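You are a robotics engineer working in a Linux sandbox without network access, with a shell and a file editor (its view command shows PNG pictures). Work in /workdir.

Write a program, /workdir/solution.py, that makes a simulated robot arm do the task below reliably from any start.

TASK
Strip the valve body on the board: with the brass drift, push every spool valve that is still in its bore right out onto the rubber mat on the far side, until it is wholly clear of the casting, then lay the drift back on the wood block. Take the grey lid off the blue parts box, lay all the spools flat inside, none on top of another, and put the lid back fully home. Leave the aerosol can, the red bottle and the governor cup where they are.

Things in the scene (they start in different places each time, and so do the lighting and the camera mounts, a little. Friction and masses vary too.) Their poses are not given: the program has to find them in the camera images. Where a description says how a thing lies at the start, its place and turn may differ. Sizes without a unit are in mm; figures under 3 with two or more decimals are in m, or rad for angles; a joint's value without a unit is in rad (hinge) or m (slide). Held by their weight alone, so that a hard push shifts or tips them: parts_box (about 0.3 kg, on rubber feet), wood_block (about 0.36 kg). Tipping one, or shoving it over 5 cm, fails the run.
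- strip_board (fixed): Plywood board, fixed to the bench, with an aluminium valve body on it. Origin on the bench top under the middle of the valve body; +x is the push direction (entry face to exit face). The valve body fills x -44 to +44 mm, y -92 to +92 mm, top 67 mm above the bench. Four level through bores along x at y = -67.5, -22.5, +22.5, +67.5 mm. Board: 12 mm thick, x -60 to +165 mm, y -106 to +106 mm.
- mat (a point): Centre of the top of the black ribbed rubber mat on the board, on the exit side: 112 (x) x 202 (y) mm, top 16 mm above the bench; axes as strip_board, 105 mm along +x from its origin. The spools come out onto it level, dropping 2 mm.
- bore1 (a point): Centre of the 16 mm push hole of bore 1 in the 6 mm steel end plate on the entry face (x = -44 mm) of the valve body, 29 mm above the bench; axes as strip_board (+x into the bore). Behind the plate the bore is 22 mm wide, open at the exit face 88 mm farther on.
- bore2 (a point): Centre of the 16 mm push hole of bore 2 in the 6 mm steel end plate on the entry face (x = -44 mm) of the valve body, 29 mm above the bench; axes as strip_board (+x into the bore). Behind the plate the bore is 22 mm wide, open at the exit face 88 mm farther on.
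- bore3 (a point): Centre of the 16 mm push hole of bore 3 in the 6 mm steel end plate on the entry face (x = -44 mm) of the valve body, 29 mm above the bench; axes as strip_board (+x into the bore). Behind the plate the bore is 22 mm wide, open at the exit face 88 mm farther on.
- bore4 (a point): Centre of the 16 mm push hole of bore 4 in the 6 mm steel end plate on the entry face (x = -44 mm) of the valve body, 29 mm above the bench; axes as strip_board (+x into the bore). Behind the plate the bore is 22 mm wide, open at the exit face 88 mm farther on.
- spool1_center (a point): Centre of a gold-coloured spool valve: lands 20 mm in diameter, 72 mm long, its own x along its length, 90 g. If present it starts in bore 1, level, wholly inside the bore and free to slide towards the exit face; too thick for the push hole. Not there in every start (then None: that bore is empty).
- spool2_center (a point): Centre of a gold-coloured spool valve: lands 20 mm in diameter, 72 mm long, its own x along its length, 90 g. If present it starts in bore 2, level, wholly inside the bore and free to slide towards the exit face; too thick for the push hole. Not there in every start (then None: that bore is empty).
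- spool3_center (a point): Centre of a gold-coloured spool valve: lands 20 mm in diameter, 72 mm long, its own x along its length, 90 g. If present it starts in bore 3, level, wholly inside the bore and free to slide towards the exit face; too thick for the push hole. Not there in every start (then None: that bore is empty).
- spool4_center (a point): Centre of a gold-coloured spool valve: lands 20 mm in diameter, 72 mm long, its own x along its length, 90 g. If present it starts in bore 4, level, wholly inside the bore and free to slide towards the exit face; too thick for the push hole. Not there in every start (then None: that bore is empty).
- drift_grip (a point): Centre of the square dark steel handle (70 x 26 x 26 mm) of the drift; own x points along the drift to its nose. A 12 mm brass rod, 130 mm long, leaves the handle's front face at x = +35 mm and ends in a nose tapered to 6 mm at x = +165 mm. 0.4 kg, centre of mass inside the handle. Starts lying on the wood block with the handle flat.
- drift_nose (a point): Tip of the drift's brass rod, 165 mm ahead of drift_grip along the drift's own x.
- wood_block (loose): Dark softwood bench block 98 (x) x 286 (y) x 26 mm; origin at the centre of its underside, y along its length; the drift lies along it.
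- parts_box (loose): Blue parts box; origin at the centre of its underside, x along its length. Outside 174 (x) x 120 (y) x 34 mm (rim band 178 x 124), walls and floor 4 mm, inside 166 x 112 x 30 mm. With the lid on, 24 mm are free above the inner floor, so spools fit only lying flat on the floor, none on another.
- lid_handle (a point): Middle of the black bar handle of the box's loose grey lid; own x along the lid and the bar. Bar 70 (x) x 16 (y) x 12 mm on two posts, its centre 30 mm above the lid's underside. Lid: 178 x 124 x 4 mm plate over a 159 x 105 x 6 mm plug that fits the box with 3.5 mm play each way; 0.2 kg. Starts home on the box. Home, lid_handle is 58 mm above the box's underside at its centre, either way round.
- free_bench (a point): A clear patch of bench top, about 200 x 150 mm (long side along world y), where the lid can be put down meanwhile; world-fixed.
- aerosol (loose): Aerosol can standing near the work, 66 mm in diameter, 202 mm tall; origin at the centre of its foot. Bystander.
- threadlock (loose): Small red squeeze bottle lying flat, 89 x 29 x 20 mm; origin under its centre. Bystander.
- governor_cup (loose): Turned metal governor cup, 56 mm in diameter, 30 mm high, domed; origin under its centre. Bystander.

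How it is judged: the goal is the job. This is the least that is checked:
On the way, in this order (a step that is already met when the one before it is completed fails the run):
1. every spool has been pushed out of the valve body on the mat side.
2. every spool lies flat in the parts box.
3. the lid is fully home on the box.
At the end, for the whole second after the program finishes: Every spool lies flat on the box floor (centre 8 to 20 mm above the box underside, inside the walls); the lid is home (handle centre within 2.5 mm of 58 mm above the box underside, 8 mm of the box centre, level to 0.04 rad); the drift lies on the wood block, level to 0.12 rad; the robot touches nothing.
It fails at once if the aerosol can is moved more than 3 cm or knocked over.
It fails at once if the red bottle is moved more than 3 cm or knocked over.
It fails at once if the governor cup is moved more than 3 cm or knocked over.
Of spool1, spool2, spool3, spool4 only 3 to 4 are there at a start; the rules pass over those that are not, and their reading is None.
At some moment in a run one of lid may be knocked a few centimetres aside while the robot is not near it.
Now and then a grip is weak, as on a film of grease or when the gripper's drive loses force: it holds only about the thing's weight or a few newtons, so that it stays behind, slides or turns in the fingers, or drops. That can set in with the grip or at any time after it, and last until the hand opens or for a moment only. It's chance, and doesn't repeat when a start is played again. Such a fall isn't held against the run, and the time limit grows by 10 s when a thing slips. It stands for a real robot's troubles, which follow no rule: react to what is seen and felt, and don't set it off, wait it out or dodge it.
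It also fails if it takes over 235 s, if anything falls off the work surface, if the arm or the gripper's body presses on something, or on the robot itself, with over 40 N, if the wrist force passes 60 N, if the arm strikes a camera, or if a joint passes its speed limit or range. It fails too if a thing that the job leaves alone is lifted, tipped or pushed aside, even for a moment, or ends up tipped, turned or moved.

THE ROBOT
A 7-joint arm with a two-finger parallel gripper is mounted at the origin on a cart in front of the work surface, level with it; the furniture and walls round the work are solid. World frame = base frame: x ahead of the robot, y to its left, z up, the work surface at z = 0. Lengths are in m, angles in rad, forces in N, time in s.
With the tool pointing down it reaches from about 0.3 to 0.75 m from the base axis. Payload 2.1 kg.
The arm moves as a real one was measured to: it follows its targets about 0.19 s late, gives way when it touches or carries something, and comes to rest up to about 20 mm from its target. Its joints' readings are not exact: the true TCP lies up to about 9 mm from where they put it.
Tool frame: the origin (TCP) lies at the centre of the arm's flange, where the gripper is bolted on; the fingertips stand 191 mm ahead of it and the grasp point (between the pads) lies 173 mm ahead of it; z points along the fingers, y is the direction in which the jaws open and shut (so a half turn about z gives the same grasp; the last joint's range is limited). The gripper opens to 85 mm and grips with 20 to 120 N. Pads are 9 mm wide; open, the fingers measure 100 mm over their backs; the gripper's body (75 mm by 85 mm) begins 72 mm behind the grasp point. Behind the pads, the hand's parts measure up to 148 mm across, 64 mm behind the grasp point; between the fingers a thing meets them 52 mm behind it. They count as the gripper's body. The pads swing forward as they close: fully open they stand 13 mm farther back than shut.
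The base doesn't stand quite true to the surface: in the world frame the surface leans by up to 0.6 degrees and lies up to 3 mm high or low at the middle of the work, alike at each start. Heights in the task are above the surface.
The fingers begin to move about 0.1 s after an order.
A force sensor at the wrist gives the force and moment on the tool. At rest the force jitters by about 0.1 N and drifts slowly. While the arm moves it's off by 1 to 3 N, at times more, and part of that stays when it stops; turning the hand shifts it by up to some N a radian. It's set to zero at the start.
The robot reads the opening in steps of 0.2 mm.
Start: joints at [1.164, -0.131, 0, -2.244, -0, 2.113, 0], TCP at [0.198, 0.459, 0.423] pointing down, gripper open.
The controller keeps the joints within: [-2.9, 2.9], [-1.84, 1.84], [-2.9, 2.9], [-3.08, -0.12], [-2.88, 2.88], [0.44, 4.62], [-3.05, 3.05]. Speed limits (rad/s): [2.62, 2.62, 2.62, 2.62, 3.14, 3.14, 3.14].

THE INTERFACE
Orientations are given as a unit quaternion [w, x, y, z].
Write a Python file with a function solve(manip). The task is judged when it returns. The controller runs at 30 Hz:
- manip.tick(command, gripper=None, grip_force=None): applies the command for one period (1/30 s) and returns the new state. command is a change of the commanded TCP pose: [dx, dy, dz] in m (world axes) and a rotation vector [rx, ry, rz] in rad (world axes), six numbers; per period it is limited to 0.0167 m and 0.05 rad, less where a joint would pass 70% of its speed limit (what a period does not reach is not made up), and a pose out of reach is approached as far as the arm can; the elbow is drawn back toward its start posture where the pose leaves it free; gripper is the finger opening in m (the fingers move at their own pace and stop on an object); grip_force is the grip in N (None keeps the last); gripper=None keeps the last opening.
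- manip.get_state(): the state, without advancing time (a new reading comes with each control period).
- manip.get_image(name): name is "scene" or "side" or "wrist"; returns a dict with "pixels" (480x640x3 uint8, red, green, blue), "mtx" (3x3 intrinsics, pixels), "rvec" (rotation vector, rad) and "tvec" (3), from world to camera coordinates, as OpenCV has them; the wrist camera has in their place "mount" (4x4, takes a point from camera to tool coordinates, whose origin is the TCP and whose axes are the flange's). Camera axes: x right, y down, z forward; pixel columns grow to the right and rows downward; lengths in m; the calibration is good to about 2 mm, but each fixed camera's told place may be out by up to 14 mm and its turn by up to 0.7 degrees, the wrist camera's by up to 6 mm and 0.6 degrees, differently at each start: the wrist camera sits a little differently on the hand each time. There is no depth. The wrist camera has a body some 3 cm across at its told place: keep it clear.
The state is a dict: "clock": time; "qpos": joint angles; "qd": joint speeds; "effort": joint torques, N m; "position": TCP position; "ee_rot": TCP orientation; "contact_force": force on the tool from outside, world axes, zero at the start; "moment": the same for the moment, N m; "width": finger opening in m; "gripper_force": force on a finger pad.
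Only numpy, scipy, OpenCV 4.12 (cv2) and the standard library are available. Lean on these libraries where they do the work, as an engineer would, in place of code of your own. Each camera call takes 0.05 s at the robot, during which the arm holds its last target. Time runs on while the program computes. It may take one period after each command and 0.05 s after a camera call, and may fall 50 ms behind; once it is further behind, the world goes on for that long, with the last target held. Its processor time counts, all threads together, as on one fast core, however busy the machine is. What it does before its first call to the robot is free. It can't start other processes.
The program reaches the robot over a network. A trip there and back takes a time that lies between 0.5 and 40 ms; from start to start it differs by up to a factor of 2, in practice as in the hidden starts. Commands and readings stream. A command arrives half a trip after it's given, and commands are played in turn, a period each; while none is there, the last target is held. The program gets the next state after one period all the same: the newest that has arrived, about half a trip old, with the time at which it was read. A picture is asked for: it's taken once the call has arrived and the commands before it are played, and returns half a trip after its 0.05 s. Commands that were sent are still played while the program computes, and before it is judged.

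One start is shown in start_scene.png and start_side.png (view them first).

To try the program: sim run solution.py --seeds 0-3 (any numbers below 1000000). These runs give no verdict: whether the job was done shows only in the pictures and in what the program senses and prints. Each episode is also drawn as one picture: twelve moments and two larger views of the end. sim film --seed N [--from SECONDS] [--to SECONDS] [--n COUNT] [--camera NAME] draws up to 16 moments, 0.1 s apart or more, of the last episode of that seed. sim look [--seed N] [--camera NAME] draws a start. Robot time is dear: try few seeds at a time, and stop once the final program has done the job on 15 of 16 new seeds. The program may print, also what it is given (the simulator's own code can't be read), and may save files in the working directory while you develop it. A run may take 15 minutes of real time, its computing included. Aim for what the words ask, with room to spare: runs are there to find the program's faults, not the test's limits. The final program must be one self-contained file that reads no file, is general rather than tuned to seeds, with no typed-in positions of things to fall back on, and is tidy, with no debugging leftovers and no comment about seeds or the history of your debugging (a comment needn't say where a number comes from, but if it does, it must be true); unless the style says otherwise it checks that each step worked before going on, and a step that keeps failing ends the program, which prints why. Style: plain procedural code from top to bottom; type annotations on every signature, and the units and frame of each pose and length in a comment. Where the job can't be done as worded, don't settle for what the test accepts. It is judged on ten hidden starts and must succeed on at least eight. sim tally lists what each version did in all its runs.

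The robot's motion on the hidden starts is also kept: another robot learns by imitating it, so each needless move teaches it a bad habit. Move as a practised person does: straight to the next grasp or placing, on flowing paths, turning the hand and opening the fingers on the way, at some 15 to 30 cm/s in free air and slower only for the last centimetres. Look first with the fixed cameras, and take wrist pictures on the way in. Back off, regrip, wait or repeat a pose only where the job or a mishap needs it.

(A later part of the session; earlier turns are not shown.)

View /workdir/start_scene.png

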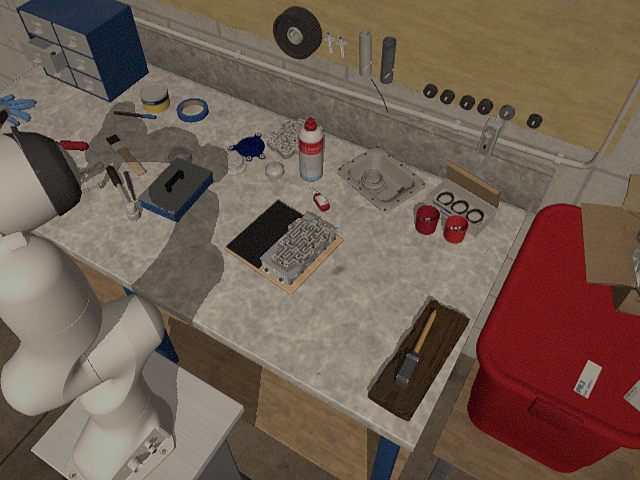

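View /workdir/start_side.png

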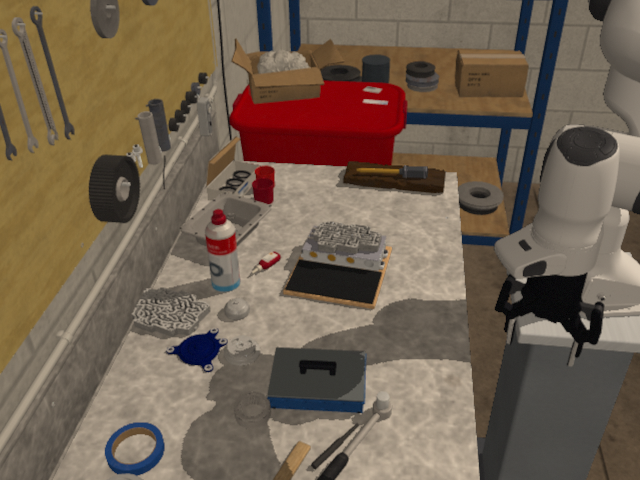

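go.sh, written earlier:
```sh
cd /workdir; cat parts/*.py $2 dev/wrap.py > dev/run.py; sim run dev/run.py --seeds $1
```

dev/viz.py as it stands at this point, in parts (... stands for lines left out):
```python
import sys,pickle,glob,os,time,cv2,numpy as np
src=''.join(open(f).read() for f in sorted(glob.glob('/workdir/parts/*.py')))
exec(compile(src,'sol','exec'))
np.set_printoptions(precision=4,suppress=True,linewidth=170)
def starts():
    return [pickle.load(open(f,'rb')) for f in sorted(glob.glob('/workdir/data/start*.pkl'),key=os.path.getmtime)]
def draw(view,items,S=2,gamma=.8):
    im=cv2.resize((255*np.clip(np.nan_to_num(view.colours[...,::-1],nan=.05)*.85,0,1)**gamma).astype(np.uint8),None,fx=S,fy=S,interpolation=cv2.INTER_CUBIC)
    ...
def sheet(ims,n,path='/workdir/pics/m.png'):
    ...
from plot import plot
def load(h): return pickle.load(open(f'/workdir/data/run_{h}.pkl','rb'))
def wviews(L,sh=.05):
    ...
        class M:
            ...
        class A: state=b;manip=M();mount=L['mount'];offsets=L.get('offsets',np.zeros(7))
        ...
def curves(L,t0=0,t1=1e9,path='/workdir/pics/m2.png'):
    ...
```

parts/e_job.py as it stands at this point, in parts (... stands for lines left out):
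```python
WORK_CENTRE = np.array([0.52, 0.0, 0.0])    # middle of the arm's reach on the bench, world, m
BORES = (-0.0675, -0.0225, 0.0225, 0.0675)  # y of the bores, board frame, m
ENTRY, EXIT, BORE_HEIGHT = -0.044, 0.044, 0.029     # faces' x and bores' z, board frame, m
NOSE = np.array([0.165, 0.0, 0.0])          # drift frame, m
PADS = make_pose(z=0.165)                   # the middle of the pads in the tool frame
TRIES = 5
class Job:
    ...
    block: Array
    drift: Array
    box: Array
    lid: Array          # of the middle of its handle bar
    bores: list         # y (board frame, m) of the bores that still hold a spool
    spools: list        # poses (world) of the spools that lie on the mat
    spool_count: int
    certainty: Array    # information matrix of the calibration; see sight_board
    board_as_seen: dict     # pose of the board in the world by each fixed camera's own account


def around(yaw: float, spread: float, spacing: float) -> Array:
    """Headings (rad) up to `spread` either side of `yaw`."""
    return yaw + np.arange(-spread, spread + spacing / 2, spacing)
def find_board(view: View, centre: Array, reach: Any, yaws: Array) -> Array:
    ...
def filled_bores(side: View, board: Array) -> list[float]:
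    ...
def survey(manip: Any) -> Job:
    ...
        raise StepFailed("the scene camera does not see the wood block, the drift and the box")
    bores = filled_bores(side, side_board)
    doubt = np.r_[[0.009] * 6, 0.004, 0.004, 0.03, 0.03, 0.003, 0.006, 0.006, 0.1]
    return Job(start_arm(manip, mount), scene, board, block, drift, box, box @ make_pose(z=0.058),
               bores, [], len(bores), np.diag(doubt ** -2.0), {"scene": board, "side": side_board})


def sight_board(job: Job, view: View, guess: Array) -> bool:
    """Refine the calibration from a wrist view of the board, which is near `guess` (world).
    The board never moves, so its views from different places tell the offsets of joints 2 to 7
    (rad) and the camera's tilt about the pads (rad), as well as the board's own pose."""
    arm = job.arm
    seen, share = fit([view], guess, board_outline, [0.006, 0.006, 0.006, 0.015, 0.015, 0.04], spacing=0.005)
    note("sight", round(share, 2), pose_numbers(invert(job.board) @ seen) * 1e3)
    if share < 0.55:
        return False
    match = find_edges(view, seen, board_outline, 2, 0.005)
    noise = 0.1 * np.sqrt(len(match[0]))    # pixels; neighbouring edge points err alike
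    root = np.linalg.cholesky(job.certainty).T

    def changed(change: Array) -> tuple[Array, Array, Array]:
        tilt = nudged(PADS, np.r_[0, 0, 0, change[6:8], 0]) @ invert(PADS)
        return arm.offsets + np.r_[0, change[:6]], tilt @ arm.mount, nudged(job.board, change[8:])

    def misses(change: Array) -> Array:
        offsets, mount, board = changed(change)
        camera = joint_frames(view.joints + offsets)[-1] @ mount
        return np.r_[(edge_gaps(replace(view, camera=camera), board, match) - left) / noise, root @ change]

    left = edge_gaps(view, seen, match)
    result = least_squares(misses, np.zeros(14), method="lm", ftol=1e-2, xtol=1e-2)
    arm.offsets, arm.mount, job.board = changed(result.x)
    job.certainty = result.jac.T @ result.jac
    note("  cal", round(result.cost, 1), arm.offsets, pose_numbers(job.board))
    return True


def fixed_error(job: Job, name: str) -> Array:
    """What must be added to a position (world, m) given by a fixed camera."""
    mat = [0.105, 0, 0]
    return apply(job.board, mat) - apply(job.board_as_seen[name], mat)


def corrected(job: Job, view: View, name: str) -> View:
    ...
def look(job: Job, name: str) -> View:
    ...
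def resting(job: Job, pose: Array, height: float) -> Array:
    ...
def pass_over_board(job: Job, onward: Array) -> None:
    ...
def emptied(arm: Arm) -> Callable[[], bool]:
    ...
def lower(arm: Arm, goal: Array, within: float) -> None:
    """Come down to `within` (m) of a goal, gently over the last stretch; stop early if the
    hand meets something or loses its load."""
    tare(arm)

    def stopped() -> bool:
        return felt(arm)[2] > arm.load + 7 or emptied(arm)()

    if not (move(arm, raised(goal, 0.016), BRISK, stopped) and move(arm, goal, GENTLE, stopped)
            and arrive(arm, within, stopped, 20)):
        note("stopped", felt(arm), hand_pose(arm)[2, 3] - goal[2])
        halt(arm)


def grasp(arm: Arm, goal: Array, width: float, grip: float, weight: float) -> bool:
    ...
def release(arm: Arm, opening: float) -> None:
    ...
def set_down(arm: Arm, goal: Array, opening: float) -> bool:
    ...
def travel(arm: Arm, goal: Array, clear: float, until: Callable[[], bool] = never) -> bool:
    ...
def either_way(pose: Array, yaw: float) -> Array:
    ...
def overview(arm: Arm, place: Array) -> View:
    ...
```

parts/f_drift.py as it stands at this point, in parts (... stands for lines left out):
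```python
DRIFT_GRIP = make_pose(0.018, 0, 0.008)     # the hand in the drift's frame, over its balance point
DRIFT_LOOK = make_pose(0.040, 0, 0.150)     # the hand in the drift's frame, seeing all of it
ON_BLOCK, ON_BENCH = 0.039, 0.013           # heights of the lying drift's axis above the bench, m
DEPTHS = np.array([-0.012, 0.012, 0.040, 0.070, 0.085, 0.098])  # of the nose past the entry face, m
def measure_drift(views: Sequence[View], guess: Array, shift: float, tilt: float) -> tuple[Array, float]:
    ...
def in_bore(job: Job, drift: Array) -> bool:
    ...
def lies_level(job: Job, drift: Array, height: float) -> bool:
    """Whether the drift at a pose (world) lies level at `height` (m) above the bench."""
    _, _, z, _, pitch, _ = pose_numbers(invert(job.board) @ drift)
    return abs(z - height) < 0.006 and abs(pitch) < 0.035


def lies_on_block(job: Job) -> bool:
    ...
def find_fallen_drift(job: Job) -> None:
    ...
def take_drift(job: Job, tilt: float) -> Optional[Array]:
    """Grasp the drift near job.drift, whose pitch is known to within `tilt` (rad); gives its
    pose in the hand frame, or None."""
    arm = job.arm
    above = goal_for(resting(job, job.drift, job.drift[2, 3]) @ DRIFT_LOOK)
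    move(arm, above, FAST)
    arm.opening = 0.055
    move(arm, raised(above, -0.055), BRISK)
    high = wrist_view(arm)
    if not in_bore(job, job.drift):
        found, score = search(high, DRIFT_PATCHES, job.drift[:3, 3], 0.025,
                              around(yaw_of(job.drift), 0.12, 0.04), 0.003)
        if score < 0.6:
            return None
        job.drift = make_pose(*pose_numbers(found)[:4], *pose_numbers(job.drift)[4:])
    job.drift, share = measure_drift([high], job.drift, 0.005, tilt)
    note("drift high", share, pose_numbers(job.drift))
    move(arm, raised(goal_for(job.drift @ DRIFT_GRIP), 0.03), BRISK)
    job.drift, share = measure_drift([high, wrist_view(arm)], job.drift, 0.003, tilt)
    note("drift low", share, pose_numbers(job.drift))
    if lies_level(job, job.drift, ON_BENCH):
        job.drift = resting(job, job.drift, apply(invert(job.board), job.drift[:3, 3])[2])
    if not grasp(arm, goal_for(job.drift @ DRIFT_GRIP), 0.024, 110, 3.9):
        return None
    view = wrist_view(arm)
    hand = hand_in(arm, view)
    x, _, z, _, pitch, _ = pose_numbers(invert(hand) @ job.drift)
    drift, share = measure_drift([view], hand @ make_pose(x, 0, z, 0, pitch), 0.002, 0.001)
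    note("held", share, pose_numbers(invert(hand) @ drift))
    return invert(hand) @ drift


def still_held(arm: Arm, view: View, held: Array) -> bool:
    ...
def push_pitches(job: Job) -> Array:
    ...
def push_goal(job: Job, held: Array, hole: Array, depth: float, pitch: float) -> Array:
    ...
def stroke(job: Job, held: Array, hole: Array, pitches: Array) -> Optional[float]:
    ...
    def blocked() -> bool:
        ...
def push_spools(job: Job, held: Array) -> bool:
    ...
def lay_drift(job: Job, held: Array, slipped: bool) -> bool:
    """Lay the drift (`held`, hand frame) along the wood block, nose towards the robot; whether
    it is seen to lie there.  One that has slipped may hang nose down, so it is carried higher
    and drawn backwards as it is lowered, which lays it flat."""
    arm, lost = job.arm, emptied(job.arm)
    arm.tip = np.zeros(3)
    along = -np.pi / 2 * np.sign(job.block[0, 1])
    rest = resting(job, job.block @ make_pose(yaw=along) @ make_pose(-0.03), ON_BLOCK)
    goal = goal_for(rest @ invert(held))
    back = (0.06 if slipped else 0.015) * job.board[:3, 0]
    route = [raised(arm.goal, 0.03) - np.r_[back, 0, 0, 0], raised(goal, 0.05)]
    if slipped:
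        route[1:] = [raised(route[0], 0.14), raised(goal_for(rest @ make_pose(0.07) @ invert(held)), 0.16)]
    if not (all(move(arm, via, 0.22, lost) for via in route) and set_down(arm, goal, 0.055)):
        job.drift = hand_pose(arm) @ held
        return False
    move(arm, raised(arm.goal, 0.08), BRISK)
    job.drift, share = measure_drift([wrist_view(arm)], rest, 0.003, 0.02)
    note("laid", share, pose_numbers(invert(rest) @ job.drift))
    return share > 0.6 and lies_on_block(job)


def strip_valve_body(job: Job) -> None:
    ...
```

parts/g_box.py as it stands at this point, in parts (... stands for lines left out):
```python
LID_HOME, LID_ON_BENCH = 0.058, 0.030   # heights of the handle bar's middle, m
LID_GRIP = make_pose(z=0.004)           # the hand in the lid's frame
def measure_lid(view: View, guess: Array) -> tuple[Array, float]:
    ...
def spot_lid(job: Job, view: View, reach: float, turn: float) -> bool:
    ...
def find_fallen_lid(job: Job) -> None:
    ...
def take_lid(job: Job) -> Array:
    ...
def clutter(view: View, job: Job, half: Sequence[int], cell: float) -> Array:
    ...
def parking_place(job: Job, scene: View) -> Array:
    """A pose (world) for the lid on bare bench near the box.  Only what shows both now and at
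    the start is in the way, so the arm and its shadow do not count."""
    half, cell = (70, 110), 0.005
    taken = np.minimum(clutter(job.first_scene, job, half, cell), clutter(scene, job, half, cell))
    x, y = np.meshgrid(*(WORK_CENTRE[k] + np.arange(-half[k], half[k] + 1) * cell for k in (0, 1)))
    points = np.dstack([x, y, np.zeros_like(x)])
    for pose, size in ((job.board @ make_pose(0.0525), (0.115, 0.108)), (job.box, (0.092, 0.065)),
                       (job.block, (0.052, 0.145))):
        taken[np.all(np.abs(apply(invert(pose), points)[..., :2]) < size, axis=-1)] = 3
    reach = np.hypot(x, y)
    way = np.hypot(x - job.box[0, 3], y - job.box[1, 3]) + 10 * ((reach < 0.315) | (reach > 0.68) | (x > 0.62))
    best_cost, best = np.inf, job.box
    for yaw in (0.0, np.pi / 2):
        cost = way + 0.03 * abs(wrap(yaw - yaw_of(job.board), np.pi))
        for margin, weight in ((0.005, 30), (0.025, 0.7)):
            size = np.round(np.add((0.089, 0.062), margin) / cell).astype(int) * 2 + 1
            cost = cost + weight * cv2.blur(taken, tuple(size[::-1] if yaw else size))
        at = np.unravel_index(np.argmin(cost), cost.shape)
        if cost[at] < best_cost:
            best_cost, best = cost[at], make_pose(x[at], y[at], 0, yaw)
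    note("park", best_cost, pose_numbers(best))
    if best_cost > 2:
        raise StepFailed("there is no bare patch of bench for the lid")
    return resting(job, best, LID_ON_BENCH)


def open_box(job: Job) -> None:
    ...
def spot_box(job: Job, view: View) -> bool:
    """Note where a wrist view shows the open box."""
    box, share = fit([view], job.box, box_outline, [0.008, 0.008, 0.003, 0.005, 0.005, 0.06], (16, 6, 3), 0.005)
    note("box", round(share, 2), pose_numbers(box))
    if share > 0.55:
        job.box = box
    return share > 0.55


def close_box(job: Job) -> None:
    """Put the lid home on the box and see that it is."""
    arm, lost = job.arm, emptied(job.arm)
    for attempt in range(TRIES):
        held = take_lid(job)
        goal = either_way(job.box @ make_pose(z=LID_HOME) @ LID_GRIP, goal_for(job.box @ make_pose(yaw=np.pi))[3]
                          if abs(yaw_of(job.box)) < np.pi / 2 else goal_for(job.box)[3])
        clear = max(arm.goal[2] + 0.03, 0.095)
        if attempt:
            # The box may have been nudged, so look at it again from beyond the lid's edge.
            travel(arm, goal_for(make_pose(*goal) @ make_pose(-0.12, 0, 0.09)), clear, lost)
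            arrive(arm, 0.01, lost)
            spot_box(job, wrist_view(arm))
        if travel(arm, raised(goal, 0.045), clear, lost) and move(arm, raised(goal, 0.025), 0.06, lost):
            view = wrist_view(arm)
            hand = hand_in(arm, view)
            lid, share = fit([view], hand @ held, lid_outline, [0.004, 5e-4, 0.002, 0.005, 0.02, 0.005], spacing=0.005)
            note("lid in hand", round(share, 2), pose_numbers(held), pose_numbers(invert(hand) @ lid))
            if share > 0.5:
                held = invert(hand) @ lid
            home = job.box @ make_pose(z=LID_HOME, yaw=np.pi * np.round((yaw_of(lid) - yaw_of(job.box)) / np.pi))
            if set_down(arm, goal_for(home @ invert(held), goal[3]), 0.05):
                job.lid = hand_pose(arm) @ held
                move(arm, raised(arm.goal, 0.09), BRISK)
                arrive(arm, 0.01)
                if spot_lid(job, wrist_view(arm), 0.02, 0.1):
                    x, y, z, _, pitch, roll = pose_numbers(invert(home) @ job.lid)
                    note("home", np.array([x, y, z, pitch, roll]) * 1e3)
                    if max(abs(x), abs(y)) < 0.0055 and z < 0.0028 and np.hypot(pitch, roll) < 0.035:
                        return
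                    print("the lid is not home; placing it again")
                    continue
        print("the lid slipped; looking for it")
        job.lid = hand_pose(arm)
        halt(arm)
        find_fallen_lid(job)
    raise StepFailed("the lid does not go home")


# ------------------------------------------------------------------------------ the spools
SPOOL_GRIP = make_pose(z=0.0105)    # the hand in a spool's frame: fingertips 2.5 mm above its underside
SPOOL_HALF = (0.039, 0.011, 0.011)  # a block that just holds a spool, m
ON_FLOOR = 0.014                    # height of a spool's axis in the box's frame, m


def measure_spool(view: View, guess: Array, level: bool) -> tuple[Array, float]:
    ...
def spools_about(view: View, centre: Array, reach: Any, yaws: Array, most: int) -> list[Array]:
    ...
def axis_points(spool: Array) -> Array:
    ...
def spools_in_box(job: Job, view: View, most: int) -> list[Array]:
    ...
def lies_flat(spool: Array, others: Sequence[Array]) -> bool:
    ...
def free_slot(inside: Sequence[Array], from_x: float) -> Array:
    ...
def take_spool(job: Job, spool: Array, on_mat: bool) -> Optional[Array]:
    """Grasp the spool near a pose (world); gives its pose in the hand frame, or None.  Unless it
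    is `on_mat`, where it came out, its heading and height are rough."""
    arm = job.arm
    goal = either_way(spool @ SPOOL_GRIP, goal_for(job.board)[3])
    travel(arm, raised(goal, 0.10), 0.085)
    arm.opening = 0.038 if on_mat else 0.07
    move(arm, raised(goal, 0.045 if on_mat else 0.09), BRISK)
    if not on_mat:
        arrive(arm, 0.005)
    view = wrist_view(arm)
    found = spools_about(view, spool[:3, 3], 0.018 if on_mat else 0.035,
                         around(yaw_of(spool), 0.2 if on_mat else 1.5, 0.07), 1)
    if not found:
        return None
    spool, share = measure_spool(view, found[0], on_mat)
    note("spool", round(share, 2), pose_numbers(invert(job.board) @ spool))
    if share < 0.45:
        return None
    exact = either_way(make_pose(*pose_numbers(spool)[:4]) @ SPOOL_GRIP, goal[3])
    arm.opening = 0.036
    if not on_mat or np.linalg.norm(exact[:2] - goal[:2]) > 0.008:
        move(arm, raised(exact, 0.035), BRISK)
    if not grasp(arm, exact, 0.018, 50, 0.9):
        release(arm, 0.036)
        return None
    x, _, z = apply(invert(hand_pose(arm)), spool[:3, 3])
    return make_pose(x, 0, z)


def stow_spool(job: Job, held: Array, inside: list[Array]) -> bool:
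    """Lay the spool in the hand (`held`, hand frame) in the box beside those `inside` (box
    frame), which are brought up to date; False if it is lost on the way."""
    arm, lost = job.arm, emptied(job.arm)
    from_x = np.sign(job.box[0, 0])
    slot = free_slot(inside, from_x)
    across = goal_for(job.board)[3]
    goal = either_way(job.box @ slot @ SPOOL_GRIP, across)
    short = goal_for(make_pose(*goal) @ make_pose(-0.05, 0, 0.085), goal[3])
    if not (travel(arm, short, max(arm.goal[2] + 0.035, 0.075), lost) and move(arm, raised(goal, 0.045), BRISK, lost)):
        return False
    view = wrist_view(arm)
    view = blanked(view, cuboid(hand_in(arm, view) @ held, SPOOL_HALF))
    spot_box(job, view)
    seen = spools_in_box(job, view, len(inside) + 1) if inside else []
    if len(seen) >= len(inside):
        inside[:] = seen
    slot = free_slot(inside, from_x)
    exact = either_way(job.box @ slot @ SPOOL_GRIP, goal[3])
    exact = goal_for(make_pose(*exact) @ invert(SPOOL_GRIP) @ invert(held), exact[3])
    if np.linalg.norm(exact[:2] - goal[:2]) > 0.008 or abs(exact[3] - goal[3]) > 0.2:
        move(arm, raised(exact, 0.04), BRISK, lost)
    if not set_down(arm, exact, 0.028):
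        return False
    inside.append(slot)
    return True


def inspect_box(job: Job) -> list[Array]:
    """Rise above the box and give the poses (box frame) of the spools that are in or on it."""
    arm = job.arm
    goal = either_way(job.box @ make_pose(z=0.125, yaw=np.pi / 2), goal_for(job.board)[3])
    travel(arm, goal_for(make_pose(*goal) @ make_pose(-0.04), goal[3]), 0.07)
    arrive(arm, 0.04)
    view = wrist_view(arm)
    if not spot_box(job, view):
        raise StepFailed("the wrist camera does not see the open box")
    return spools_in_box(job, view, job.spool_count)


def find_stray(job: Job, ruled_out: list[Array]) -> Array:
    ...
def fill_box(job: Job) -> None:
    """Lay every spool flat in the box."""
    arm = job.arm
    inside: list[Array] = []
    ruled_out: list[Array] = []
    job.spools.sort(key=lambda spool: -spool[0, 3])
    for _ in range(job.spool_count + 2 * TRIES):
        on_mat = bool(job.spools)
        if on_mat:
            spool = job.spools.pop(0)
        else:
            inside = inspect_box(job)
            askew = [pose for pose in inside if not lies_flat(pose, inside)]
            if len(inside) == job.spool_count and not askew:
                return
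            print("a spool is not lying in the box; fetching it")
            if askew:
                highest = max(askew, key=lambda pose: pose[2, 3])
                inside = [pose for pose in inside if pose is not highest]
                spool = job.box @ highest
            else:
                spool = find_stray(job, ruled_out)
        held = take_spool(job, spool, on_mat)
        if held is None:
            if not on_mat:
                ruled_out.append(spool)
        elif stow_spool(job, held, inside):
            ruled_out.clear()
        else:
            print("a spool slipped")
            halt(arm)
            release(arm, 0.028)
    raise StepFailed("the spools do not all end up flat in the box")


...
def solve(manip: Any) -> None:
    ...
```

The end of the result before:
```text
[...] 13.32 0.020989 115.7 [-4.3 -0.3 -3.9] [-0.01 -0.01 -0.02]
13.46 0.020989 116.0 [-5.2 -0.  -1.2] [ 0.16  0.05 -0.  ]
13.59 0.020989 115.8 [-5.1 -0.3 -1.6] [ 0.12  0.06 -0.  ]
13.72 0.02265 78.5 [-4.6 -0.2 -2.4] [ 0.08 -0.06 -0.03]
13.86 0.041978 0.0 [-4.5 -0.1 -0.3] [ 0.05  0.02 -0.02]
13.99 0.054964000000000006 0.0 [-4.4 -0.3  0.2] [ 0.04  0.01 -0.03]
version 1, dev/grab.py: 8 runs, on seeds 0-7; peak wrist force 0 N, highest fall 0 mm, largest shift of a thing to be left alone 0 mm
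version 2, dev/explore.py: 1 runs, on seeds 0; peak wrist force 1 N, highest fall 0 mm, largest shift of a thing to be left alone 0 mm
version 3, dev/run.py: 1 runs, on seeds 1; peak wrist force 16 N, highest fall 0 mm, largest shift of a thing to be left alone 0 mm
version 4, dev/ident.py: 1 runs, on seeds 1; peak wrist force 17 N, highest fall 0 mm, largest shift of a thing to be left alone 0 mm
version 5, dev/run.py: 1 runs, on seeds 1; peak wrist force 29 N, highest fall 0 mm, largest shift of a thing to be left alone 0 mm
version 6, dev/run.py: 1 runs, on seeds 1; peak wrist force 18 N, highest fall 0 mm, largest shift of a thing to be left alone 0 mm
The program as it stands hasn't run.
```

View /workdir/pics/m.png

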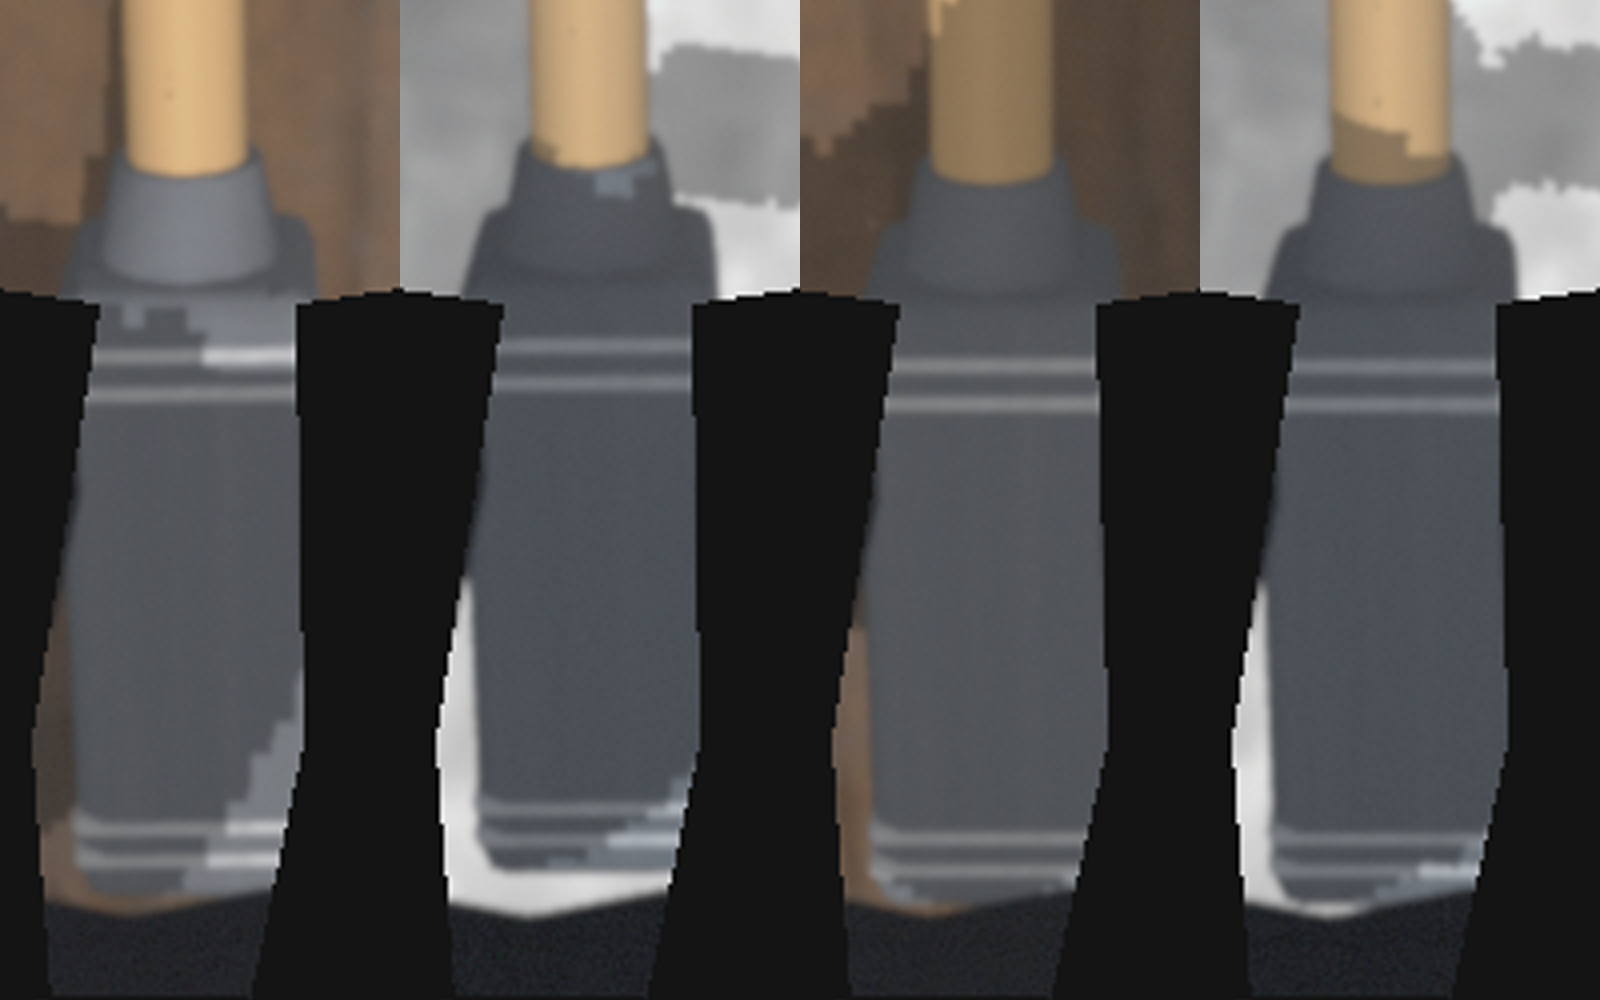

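```bash
cd /workdir; export OPENBLAS_NUM_THREADS=1; cat > dev/ed.py <<'E'
def ed(f,*pairs):
    f='/workdir/parts/'+f;s=open(f).read()
    for a,b in zip(pairs[::2],pairs[1::2]):
        if isinstance(a,tuple):
            i=s.index(a[0]);j=s.index(a[1],i) if a[1] else len(s);s=s[:i]+b+s[j:]
        else:
            assert s.count(a)==1,(s.count(a),a);s=s.replace(a,b)
    open(f,'w').write(s)
E
python3 - <<'E'
exec(open('dev/ed.py').read())
ed('e_job.py',('def sight_board','def fixed_error'),'''def recalibrate(job: Job, view: View, errors: Callable[[Array, Array], Array]) -> None:
    """Weigh a wrist view into the calibration: the offsets of joints 2 to 7 (rad), the camera's
    tilt about the pads (rad) and the board's pose.  `errors` gives the view's disagreement,
    in standard deviations, with poses (world) of the camera and of the board."""
    arm = job.arm
    root = np.linalg.cholesky(job.certainty).T

    def changed(change: Array) -> tuple[Array, Array, Array]:
        tilt = nudged(PADS, np.r_[0, 0, 0, change[6:8], 0]) @ invert(PADS)
        return arm.offsets + np.r_[0, change[:6]], tilt @ arm.mount, nudged(job.board, change[8:])

    def misses(change: Array) -> Array:
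        offsets, mount, board = changed(change)
        return np.r_[errors(joint_frames(view.joints + offsets)[-1] @ mount, board), root @ change]

    result = least_squares(misses, np.zeros(14), method="lm", ftol=1e-2, xtol=1e-2)
    arm.offsets, arm.mount, job.board = changed(result.x)
    job.certainty = result.jac.T @ result.jac
    note("  cal", round(result.cost, 1), arm.offsets, pose_numbers(job.board))


def sight_board(job: Job, view: View, guess: Array) -> bool:
    """Calibrate on a wrist view of the board, which is near `guess` (world); whether it was
    found.  The board never moves, so its views from different places show the arm's errors."""
    seen, share = fit([view], guess, board_outline, [0.006, 0.006, 0.006, 0.015, 0.015, 0.04], spacing=0.005)
    note("sight", round(share, 2), pose_numbers(invert(job.board) @ seen) * 1e3)
    if share < 0.6:
        return False
    match = find_edges(view, seen, board_outline, 2, 0.005)
    left = edge_gaps(view, seen, match)
    noise = 0.1 * np.sqrt(len(left))    # pixels; neighbouring edge points err alike
    recalibrate(job, view, lambda camera, board:
                (edge_gaps(replace(view, camera=camera), board, match) - left) / noise)
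    return True


def sight_height(job: Job, view: View, pose: Array, height: float) -> Array:
    """Calibrate on a thing that a wrist view shows at `pose` (world) and that is known to rest
    `height` (m) above the bench; gives its pose (world) afterwards."""
    in_camera = invert(view.camera) @ pose
    recalibrate(job, view, lambda camera, board: ((invert(board) @ camera @ in_camera)[2, 3] - height) / 0.001)
    return resting(job, reposed(job.arm, view).camera @ in_camera, height)


''','see sight_board','see recalibrate',
'raised(goal, 0.016), BRISK','raised(goal, 0.02), BRISK','arrive(arm, within, stopped, 20)','arrive(arm, within, stopped, 14)')
ed('f_drift.py',('    job.drift, share = measure_drift([high, wrist','    if not grasp('),'''    low = wrist_view(arm)
    job.drift, share = measure_drift([low], job.drift, 0.003, tilt)
    note("drift low", share, pose_numbers(invert(job.board) @ job.drift))
    for height in (ON_BENCH, ON_BLOCK):
        if share > 0.8 and lies_level(job, job.drift, height):
            job.drift = sight_height(job, low, job.drift, height)
''',"abs(z - height) < 0.006","abs(z - height) < 0.008",
"    arm.tip = np.zeros(3)\n    along","""    arm.tip = np.zeros(3)
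    hanging = False
    if slipped:
        view = wrist_view(arm)
        hand = hand_in(arm, view)
        _, share = fit([view], hand @ held, rod_outline, [0.008, 0.002, 0.005, 1e-4, 0.03, 0.02], (14, 5, 2), 0.005)
        note("hanging?", share)
        hanging = share < 0.8
    along""","    if slipped:\n        route","    if hanging:\n        route","One that has slipped may hang nose down, so it is carried higher","One that has slipped and hangs nose down is carried higher")
ed('g_box.py',"        job.box = box\n","        job.box = sight_height(job, view, box, 0.0)\n",
"way = np.hypot(x - job.box[0, 3], y - job.box[1, 3]) + 10 * ((reach < 0.315) | (reach > 0.68) | (x > 0.62))",
"# The far side of the bench is avoided: the things that must be left alone stand there.\n    way = (np.hypot(x - job.box[0, 3], y - job.box[1, 3]) + 4 * np.maximum(x - WORK_CENTRE[0] + 0.05, 0)\n           + 10 * ((reach < 0.315) | (reach > 0.68)))",
"(0.025, 0.7)","(0.025, 1.0)",
"    found = spools_about(view, spool[:3, 3], 0.018","""    if on_mat:
        sight_board(job, view, job.board)
        view, spool = reposed(arm, view), resting(job, spool, 0.026)
    found = spools_about(view, spool[:3, 3], 0.018""",
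"    spot_box(job, view)\n    seen = spools_in_box(job, view,","    spot_box(job, view)\n    seen = spools_in_box(job, reposed(arm, view),",
"return spools_in_box(job, view, job.spool_count)","return spools_in_box(job, reposed(arm, view), job.spool_count)",
("def close_box","# ------------------------------------------------------------------------------ the spools"),'''def seat_lid(job: Job, held: Array, look_first: bool) -> Optional[bool]:
    """Carry the lid (`held`, hand frame) to the box and let it go there; whether it is then
    home, or None if it was lost on the way."""
    arm, lost = job.arm, emptied(job.arm)
    goal = either_way(job.box @ make_pose(z=LID_HOME) @ LID_GRIP, np.arctan2(job.box[1, 3], job.box[0, 3]) - np.pi)
    clear = max(arm.goal[2] + 0.03, 0.095)
    if look_first:
        travel(arm, goal_for(make_pose(*goal) @ make_pose(-0.13, 0, 0.09)), clear, lost)
        arrive(arm, 0.01, lost)
        view = wrist_view(arm)
        spot_box(job, blanked(view, cuboid(hand_in(arm, view) @ held @ make_pose(z=-0.02), (0.092, 0.065, 0))))
    if not (travel(arm, raised(goal, 0.045), clear, lost) and move(arm, raised(goal, 0.022), 0.07, lost)):
        return None
    view = wrist_view(arm)
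    hand = hand_in(arm, view)
    lid, share = fit([view], hand @ held, lid_outline, [0.004, 5e-4, 0.002, 0.002, 0.004, 0.002], spacing=0.005)
    note("lid in hand", round(share, 2), pose_numbers(held), pose_numbers(invert(hand) @ lid))
    if share > 0.5:
        held = invert(hand) @ lid
    home = job.box @ make_pose(z=LID_HOME, yaw=np.pi * np.round((yaw_of(lid) - yaw_of(job.box)) / np.pi))
    if not set_down(arm, goal_for(home @ invert(held), goal[3]), 0.06):
        return None
    felt_height = (invert(home) @ hand_pose(arm) @ held)[2, 3]
    move(arm, raised(arm.goal, 0.08), BRISK)
    arrive(arm, 0.02)
    view = wrist_view(arm)
    job.lid, share = fit([view], home, lid_outline, [0.005, 0.005, 0.004, 0.002, 0.002, 0.04], (12, 5, 3), 0.005)
    x, y, z = apply(invert(home), job.lid[:3, 3])
    note("home", round(share, 2), np.array([x, y, z, felt_height]) * 1e3)
    # A lid that is off centre by more than its play rides on the rim, 3 to 6 mm high.
    aside = max(abs(x), abs(y))
    return share > 0.55 and max(aside, z) < 0.005 and (aside < 0.0025 or (z + felt_height) / 2 < 0.0025)


def close_box(job: Job) -> None:
    """Put the lid home on the box."""
    nudged_box = False
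    for _ in range(TRIES):
        home = seat_lid(job, take_lid(job), nudged_box)
        if home:
            return
        nudged_box = True
        if home is None:
            print("the lid slipped; looking for it")
            job.lid = hand_pose(job.arm)
            halt(job.arm)
            find_fallen_lid(job)
        else:
            print("the lid is not home; placing it again")
    raise StepFailed("the lid does not go home")


''')
E
bash dev/go.sh 3; bash dev/go.sh 7
```

```text
seed 3: ran (65.61 s, 1.3 s of it while the program computed)
  peaks (forces smoothed over 0.04 s; joint_speed as a share of its limit): {'wrist_N': 15.57, 'joint_speed': 0.42}
  printed:
    0 bores [0.88 0.7  0.9  0.97]
    3.7 sight 1.0 [ -7.6934 -12.1319   4.4685   5.5913  -6.163  -10.7965]
    3.7   cal 0.4 [ 0.      0.0041  0.0002 -0.0041 -0.0002 -0.0025  0.0001] [ 0.5806 -0.0172  0.0005  1.7743 -0.0008 -0.0006]
    4.0 sight 0.98 [-0.8364  3.5438 -1.3802  0.4415  3.8074  2.1504]
    4.0   cal 2.6 [ 0.      0.002  -0.0022 -0.0037  0.0135 -0.004   0.0118] [ 0.5758 -0.0161 -0.      1.7519 -0.0036 -0.0014]
    5.1 drift high 0.940677966101695 [ 0.4927 -0.4245  0.0394  2.9328 -0.0002 -0.0039]
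    5.5 drift low 0.9322033898305084 [-0.3877  0.1554  0.0409  1.1767 -0.0004  0.    ]
    5.5   cal 0.2 [ 0.      0.0037 -0.0016 -0.0029  0.0137 -0.0036  0.0123] [ 0.5758 -0.016  -0.0002  1.7519 -0.0009 -0.0007]
    6.9 grasp 0.021442000000000003 [0.4108 0.1911 1.0366]
    6.9 held 0.6666666666666666 [-0.0189  0.0004 -0.0084 -0.0058 -0.0008  0.    ]
    8.9 still 1.0 [0.8 0. ]
    8.9 sight 0.94 [ 1.577   1.4739 -2.8309  1.9195 -0.8101  1.5427]
    8.9   cal 3.3 [ 0.      0.0017  0.0102 -0.0042  0.0171  0.0014  0.0083] [ 0.5775 -0.007   0.0003  1.7662 -0.0019 -0.0038]
    8.9 pitches [0.025 0.025 0.025 0.025 0.025 0.025]
    10.0 still 1.0 [1.2 0.1]
    12.1 push [0.0675 0.0293] 0.0951480168317423 [-0.1349 -1.5926  0.1899] [ 0.0005  0.0012 -0.0004]
    12.1 still 1.0 [1.1 0. ]
    13.9 still 1.0 [1.3 0.1]
    15.9 push [0.0225 0.0293] 0.09522935384588165 [ 0.1743  0.3169 -0.1012] [ 0.      0.0001 -0.0006]
    15.9 still 1.0 [1.2 0. ]
    17.7 still 1.0 [1.3 0.2]
    19.8 push [-0.0225  0.0293] 0.09517091363449125 [ 0.108  -0.3762  0.2556] [-0.0001 -0.     -0.0006]
    19.8 still 1.0 [1.3 0. ]
    21.6 still 1.0 [1.3 0.2]
    23.6 push [-0.0675  0.0293] 0.09532909111852646 [ 0.287  -0.8079  0.2113] [ 0.0001  0.0008 -0.0004]
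    23.6 still 1.0 [1.3 0.1]
    27.4 down [-0.1171  1.4944  3.3695] [-0.4446 -0.1481  0.1478]
    28.3 laid 0.7142857142857143 [ 0.0005 -0.0016  0.0021 -0.0006 -0.0104 -0.    ]
    31.4 lid 1.11 0.96 [ 0.5072  0.2525  0.062   0.2344 -0.0161  0.0091]
    32.9 grasp 0.012684 [-0.1781  0.2378  0.8961]
    32.9 park 0.2125686601868909 [0.32   0.3    0.     1.5708 0.     0.    ]
    36.0 down [1.1978 0.1046 4.1201] [-1.8117 -0.9948  5.9209]
    38.5 sight 0.88 [ 0.5223  0.9681 -0.8967 -0.863  -5.8833  1.7839]
    38.5   cal 0.9 [ 0.     -0.      0.005  -0.0055  0.0144  0.0008  0.0094] [ 0.5766 -0.0105  0.0005  1.7615 -0.0019 -0.0019]
    39.2 sight 0.9 [-0.3064 -0.5198 -0.431   0.1542 -4.5924 -2.1496]
    39.2   cal 11.9 [ 0.     -0.0027  0.0114 -0.0142  0.012   0.0089  0.011 ] [ 0.5758 -0.0074 -0.0013  1.7671 -0.0028 -0.0019]
    39.2 spool 0.55 [ 0.0887 -0.0215  0.0259  0.0024  0.0027  0.0019]
    40.6 grasp 0.01661 [1.1278 0.2603 1.5241]
    41.8 box 0.92 [ 0.5071  0.2527  0.0006  0.2364  0.0005 -0.001 ]
    41.8   cal 0.6 [ 0.     -0.0023  0.011  -0.0137  0.012   0.0085  0.0112] [ 0.5758 -0.0076 -0.0014  1.7667 -0.0032 -0.0018]
    42.8 down [-0.3256 -0.4018  1.6223] [-0.0553 -0.0071 -0.115 ]
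    44.5 sight 0.96 [ 0.381  -0.2861 -0.0303  1.0728 -4.1788 -1.1569]
    44.5   cal 3.5 [ 0.     -0.0062  0.0144 -0.0144  0.0111  0.0062  0.012 ] [ 0.5758 -0.0056  0.0005  1.7699 -0.0037 -0.0026]
    44.5 spool 0.71 [0.0893 0.0242 0.0259 0.0205 0.0036 0.0027]
    45.8 grasp 0.01661 [-0.281   0.2436  1.4975]
    47.0 box 0.92 [ 0.5063  0.2538  0.0025  0.237  -0.0012  0.0014]
    47.0   cal 0.5 [ 0.     -0.006   0.0141 -0.0141  0.0111  0.0059  0.0121] [ 0.5758 -0.0058  0.0005  1.7696 -0.004  -0.0025]
    47.0 in box (array([ 0.052,  0.   ,  0.017, -1.562, -0.009]), 1.0)
    48.0 down [-0.5403 -0.125   1.7736] [ 0.5173 -0.5367 -1.1692]
    49.8 sight 0.91 [-0.0365 -0.1326  0.2418  1.6258 -1.9981 -6.9696]
    49.8   cal 4.6 [ 0.     -0.0085  0.0127 -0.0147  0.0113  0.0047  0.0124] [ 0.5755 -0.0066  0.0017  1.7679 -0.0043 -0.0028]
    49.8 spool 0.63 [0.0898 0.0696 0.0259 0.0161 0.0043 0.0029]
    51.1 grasp 0.01661 [-0.5814 -0.1868  1.4068]
    52.3 box 0.93 [ 0.5063  0.2528  0.0038  0.2369 -0.0077  0.0005]
    52.3   cal 0.5 [ 0.     -0.0085  0.0125 -0.0145  0.0113  0.0045  0.0125] [ 0.5755 -0.0068  0.0017  1.7677 -0.0046 -0.0027]
    52.3 in box (array([ 0.052,  0.   ,  0.018, -1.554,  0.023]), 0.92) (array([ 0.018, -0.   ,  0.017,  1.562,  0.008]), 1.0)
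    53.3 down [-0.8482  0.4185  1.486 ] [ 0.056   0.0446 -1.3856]
    54.4 box 0.94 [ 0.5065  0.2529  0.0037  0.2374 -0.0059  0.0071]
    54.4   cal 0.3 [ 0.     -0.0084  0.0124 -0.0143  0.0113  0.0043  0.0125] [ 0.5756 -0.0068  0.0017  1.7675 -0.0048 -0.0026]
    54.4 in box (array([ 0.052, -0.   ,  0.015, -1.561,  0.005]), 0.92) (array([-0.017,  0.002,  0.019, -1.572, -0.033]), 0.84) (array([0.017, 0.   , 0.02 , 1.56 , 0.04 ]), 1.0)
    a spool is not lying in the box; fetching it
    54.4 stray side 0.7205029726028442 [ 0.63   0.068  0.016 -1.3    0.     0.   ]
    55.8 spool 0.84 [ 0.0909 -0.066   0.0314 -3.1288 -0.0342 -0.0022]
    57.4 grasp 0.016157 [ 0.0589 -0.3521  2.0684]
    58.8 box 0.93 [ 0.5067  0.2527  0.0039  0.2359 -0.0113 -0.0007]
    58.8   cal 0.4 [ 0.     -0.0084  0.0123 -0.0142  0.0112  0.0042  0.0127] [ 0.5755 -0.0069  0.0017  1.7673 -0.005  -0.0025]
    58.8 in box (array([ 0.051,  0.001,  0.02 , -1.553,  0.018]), 0.84) (array([ 0.018, -0.   ,  0.017, -1.569,  0.025]), 1.0) (array([-0.017,  0.   ,  0.017, -1.572,  0.003]), 1.0)
    60.0 down [2.4014 1.286  5.5394] [-0.378   0.6687  3.0027]
    61.1 box 0.97 [ 0.5065  0.2527  0.0037  0.2373 -0.0087  0.0083]
    61.1   cal 0.2 [ 0.     -0.0084  0.0122 -0.0141  0.0112  0.0041  0.0127] [ 0.5756 -0.007   0.0017  1.7672 -0.0052 -0.0025]
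    61.1 in box (array([ 0.052,  0.001,  0.017, -1.56 ,  0.011]), 0.74) (array([-0.047, -0.003,  0.018, -1.571, -0.027]), 1.0) (array([0.018, 0.   , 0.017, 1.554, 0.062]), 0.92) (array([-0.017,  0.002,  0.02 , -1.574, -0.033]), 0.84)
    62.5 lid 0.96 0.04 [ 0.3121  0.247   0.0279 -1.851  -0.0022 -0.0026]
    the lid is not where it should be; looking for it
    63.9 lid 1.04 0.05 [ 0.2834  0.2739  0.0322 -0.8675  0.0154 -0.0322]
    63.9 lid 1.02 0.07 [ 0.2832  0.2716  0.0506 -0.8467  0.0071  0.0038]
    63.9 lid 1.0 0.08 [ 0.2772  0.2899  0.0663 -0.7747  0.0087 -0.016 ]
    63.9 lid 1.04 0.05 [ 0.2834  0.2739  0.0322 -0.8675  0.0154 -0.0322]
    63.9 lid 1.02 0.07 [ 0.2832  0.2716  0.0506 -0.8467  0.0071  0.0038]
    63.9 lid 1.0 0.08 [ 0.2772  0.2899  0.0663 -0.7747  0.0087 -0.016 ]
    stopped: the lid is not to be seen
    log 7b06c1
seed 3 drawn, picture: /workdir/pics/film_14_3.png
1 run
seed 7: ran (94.53 s, 1.23 s of it while the program computed)
  peaks (forces smoothed over 0.04 s; joint_speed as a share of its limit): {'wrist_N': 16.95, 'joint_speed': 0.43}
  printed:
    0 bores [ 0.66 -0.07  0.56  0.62]
    3.5 sight 0.91 [ -2.6707 -18.0018  13.209   29.8958 -13.1578  30.2421]
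    3.5   cal 11.8 [ 0.      0.0141 -0.0001 -0.0055 -0.0089  0.016   0.0007] [ 0.5989  0.0129  0.0066  1.4822 -0.0051  0.0138]
    3.8 sight 0.97 [-0.9903  0.1827 -9.7198 17.4265  5.5438 -1.6547]
    3.8   cal 60.6 [ 0.     -0.01   -0.0123 -0.0193  0.0164  0.0128 -0.0129] [ 0.5927  0.016   0.0064  1.4757 -0.0093  0.0177]
    4.8 drift high 0.8813559322033898 [ 0.5855 -0.3592  0.0407 -2.9652 -0.0135 -0.0143]
    5.4 drift low 0.7288135593220338 [-0.3754 -0.0269  0.0382  1.8439  0.0013 -0.0006]
    6.7 grasp 0.021744000000000003 [0.4293 0.609  1.6726]
    6.7 held 0.71875 [-0.0169  0.     -0.0076 -0.0042  0.0029 -0.    ]
    9.3 still 0.91 [2.5 0. ]
    9.3 hanging? 0.94
    12.4 down [-1.7766  2.014  -0.0634] [ 1.2921  0.8971 -0.4006]
    13.3 laid 0.9583333333333334 [ 0.0003 -0.0014 -0.001  -0.0001  0.0202  0.    ]
    14.0 drift high 0.864406779661017 [ 0.5339 -0.3338  0.0382  3.1092 -0.0165 -0.0104]
    14.5 drift low 0.7457627118644068 [-0.3536  0.0265  0.0351  1.6313  0.0009 -0.    ]
    15.8 grasp 0.021744000000000003 [-0.1985 -0.558   1.8839]
    15.8 held 0.6875 [-0.0169  0.0002 -0.0079 -0.005   0.0003 -0.    ]
    18.3 still 0.97 [3.3 0.1]
    18.3 hanging? 0.86
    21.2 down [-1.3576  0.8127  0.945 ] [ 0.7637 -0.3847 -0.9284]
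    22.2 laid 0.9270833333333334 [ 0.0012 -0.0012 -0.0002  0.0009  0.0203  0.    ]
    22.9 drift high 0.7627118644067796 [ 0.5329 -0.3344  0.0375  3.107  -0.0166 -0.0103]
    23.4 drift low 0.7033898305084746 [-0.3541  0.0275  0.0349  1.6324  0.0006  0.    ]
    24.7 grasp 0.021895 [-0.1456 -0.4674  1.7417]
    24.7 held 0.65625 [-0.0168  0.0001 -0.0076 -0.0041  0.0005 -0.    ]
    the drift is not where it should be; looking for it
    27.4 fallen 1.078709602355957 [ 0.5371 -0.3209  0.0286  3.0184  0.      0.    ]
    27.4   fit 0.923728813559322 [ 0.5366 -0.321   0.0414  3.0282  0.0167  0.0001]
    28.6 drift high 0.7966101694915254 [ 0.5364 -0.3208  0.0389  3.0309 -0.0174 -0.009 ]
    29.1 drift low 0.6864406779661016 [-0.3408  0.0261  0.0347  1.5528  0.0008 -0.    ]
    30.4 grasp 0.021744000000000003 [ 0.6298 -1.7076  2.039 ]
    30.4 held 0.7083333333333334 [-0.0155 -0.0003 -0.008   0.0048 -0.0017 -0.    ]
    32.8 still 1.0 [0.5 1.2]
    32.8 sight 0.94 [-5.6461  5.451  -5.1636  7.711  -1.3466  1.7244]
    32.8   cal 35.0 [ 0.      0.0004 -0.0087 -0.0207  0.0238  0.0221 -0.012 ] [ 0.5891  0.0164 -0.0002  1.4752 -0.0153  0.028 ]
    32.8 pitches [0.14   0.14   0.14   0.1127 0.0886 0.0747]
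    34.0 still 1.0 [1.  1.1]
    35.1 push [0.0675 0.0297] 0.003420902997912048 [-0.1844 -9.6992  1.8443] [-0.0001  0.0131  0.0001]
    35.1 still 1.0 [0.5 1. ]
    35.7 still 1.0 [1.  1.1]
    36.8 push [0.0675 0.0337] 0.003457011811284036 [ -1.0688 -10.9319   1.5758] [-0.0002  0.0132 -0.0006]
    36.8 still 1.0 [0.5 1. ]
    37.5 still 1.0 [1.  1.1]
    38.6 push [0.0675 0.0257] 0.0035846373661663905 [ -1.4794 -10.6027   2.0447] [ 0.0011  0.0129 -0.0006]
    38.6 still 1.0 [0.8 0.8]
    39.3 still 1.0 [1.  1.1]
    41.4 push [0.0715 0.0297] 0.09549203005071172 [-0.4741 -1.2302  0.0508] [ 0.0007  0.0017 -0.0009]
    41.4 still 1.0 [1.2 0.9]
    43.2 still 1.0 [1.  1.2]
    45.3 push [0.0265 0.0297] 0.09558129752538866 [-0.1628 -0.6569  0.2955] [-0.0001  0.0018 -0.0017]
    45.3 still 0.97 [1.3 0.9]
    47.4 still 1.0 [1.1 1.2]
    49.5 push [-0.0635  0.0297] 0.09578979100367283 [-1.006  -0.915   1.7755] [ 0.0005  0.0017 -0.003 ]
    49.5 still 1.0 [1.7 0.7]
    50.6 hanging? 0.98
    53.6 down [-0.3413  0.5907  3.2531] [1.6602 0.9602 0.502 ]
    54.5 laid 0.8333333333333334 [ 0.0004 -0.0006  0.0017 -0.0006  0.015   0.    ]
    55.1 drift high 0.847457627118644 [ 0.5328 -0.3345  0.0321  3.1112 -0.0263 -0.0171]
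    55.6 drift low 0.8305084745762712 [-0.3543  0.0238  0.0376  1.6345  0.0012 -0.    ]
    55.6   cal 0.2 [ 0.     -0.0006 -0.0095 -0.0214  0.0229  0.022  -0.0108] [ 0.589   0.0157 -0.0001  1.4735 -0.0176  0.0275]
    56.9 grasp 0.021744000000000003 [ 0.1985 -0.8015  1.2241]
    56.9 held 0.6836734693877551 [-0.017  -0.     -0.0073 -0.0065  0.0005 -0.    ]
    59.3 still 0.97 [1.9 0. ]
    59.3 hanging? 0.94
    62.4 down [-0.7623  0.9469  2.9028] [ 1.1302 -0.6078  0.5555]
    63.3 laid 0.7395833333333334 [ 0.0011 -0.0003  0.0034 -0.0073  0.0046  0.    ]
    64.0 drift high 0.8220338983050848 [ 0.5322 -0.3349  0.0322  3.1054 -0.0259 -0.0192]
    64.4 drift low 0.8135593220338984 [-0.3538  0.0237  0.0388  1.6308  0.0011 -0.    ]
    64.4   cal 0.0 [ 0.     -0.0006 -0.0096 -0.0214  0.0229  0.022  -0.0107] [ 0.589   0.0156 -0.0001  1.4733 -0.0178  0.0275]
    65.7 grasp 0.021744000000000003 [ 0.1609 -0.5597  1.5975]
    65.7 held 0.673469387755102 [-0.0173  0.0003 -0.0079 -0.0092  0.0003 -0.    ]
    68.2 still 0.97 [2.2 0.1]
    68.2 hanging? 0.92
    71.3 down [-0.5761  0.8571  2.6185] [0.3624 0.2672 0.6769]
    72.2 laid 0.7916666666666666 [ 0.0011 -0.0001  0.0032 -0.006   0.0094  0.    ]
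    72.8 drift high 0.864406779661017 [ 0.5323 -0.3346  0.032   3.1094 -0.0256 -0.0195]
    73.3 drift low 0.8220338983050848 [-0.3537  0.0238  0.0389  1.6342  0.0012 -0.    ]
    73.3   cal 0.0 [ 0.     -0.0007 -0.0096 -0.0215  0.0228  0.022  -0.0106] [ 0.5889  0.0156 -0.0001  1.4732 -0.0179  0.0275]
    74.6 grasp 0.021744000000000003 [ 0.0658 -0.3579  1.2597]
    74.6 held 0.7448979591836735 [-0.0169 -0.0001 -0.0059 -0.0052  0.0009 -0.    ]
    77.0 still 1.0 [0.7 0.3]
    77.0 sight 0.91 [ 0.0752  0.8373 -7.4162  7.2632 -1.4916 -5.2095]
    77.0   cal 46.4 [ 0.     -0.0108  0.0276 -0.02    0.0308  0.0226 -0.0136] [ 0.5925  0.0405  0.0065  1.5068 -0.0145  0.0053]
    77.0 pitches [0.0952 0.0952 0.0952 0.0952 0.0886 0.0747]
    78.2 still 1.0 [0.6 0.4]
    79.2 push [-0.0675  0.0297] -0.00018983217228264737 [-1.3636 -9.469   0.9467] [-0.0004  0.0122  0.0018]
    79.2 still 0.94 [0.7 0.1]
    79.8 still 1.0 [0.6 0.4]
    81.9 push [-0.0675  0.0337] 0.08857856073810147 [-0.457  -5.3092 -0.9495] [0.0011 0.009  0.0002]
    81.9 still 0.97 [1.1 0.8]
    83.4 still 0.97 [0.6 0.4]
    84.4 push [-0.0675  0.0257] 5.8477448534724474e-05 [ -1.9351 -10.5091   1.6047] [0.0009 0.014  0.0001]
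    84.4 still 1.0 [0.6 0. ]
    85.1 still 0.97 [0.6 0.3]
    86.1 push [-0.0635  0.0297] 0.0004344119384513817 [ -1.6942 -10.2752   2.1078] [0.0013 0.0137 0.0001]
    86.1 still 0.97 [0.7 0. ]
    86.8 still 1.0 [0.6 0.3]
    87.7 push [-0.0715  0.0297] -0.00019291137263720282 [-0.3454 -9.3774  1.8336] [-0.0003  0.0121  0.0006]
    87.7 still 1.0 [0.6 0. ]
    88.5 still 1.0 [0.6 0.3]
    90.4 push [-0.0675  0.0377] 0.0762539237734949 [-0.6061 -6.6968 -3.6226] [0.0029 0.0126 0.0019]
    90.4 still 0.97 [0.3 0.3]
    91.9 still 0.97 [0.5 0.4]
    92.8 push [-0.0675  0.0217] -0.0005294235659810548 [-1.851  -8.7684  3.4353] [ 0.0003  0.0124 -0.0021]
    92.8 still 0.94 [0.1 0.3]
    stopped: the drift does not go through a bore
    log 6fe5d1
seed 7 drawn, picture: /workdir/pics/film_15_7.png
1 run
```

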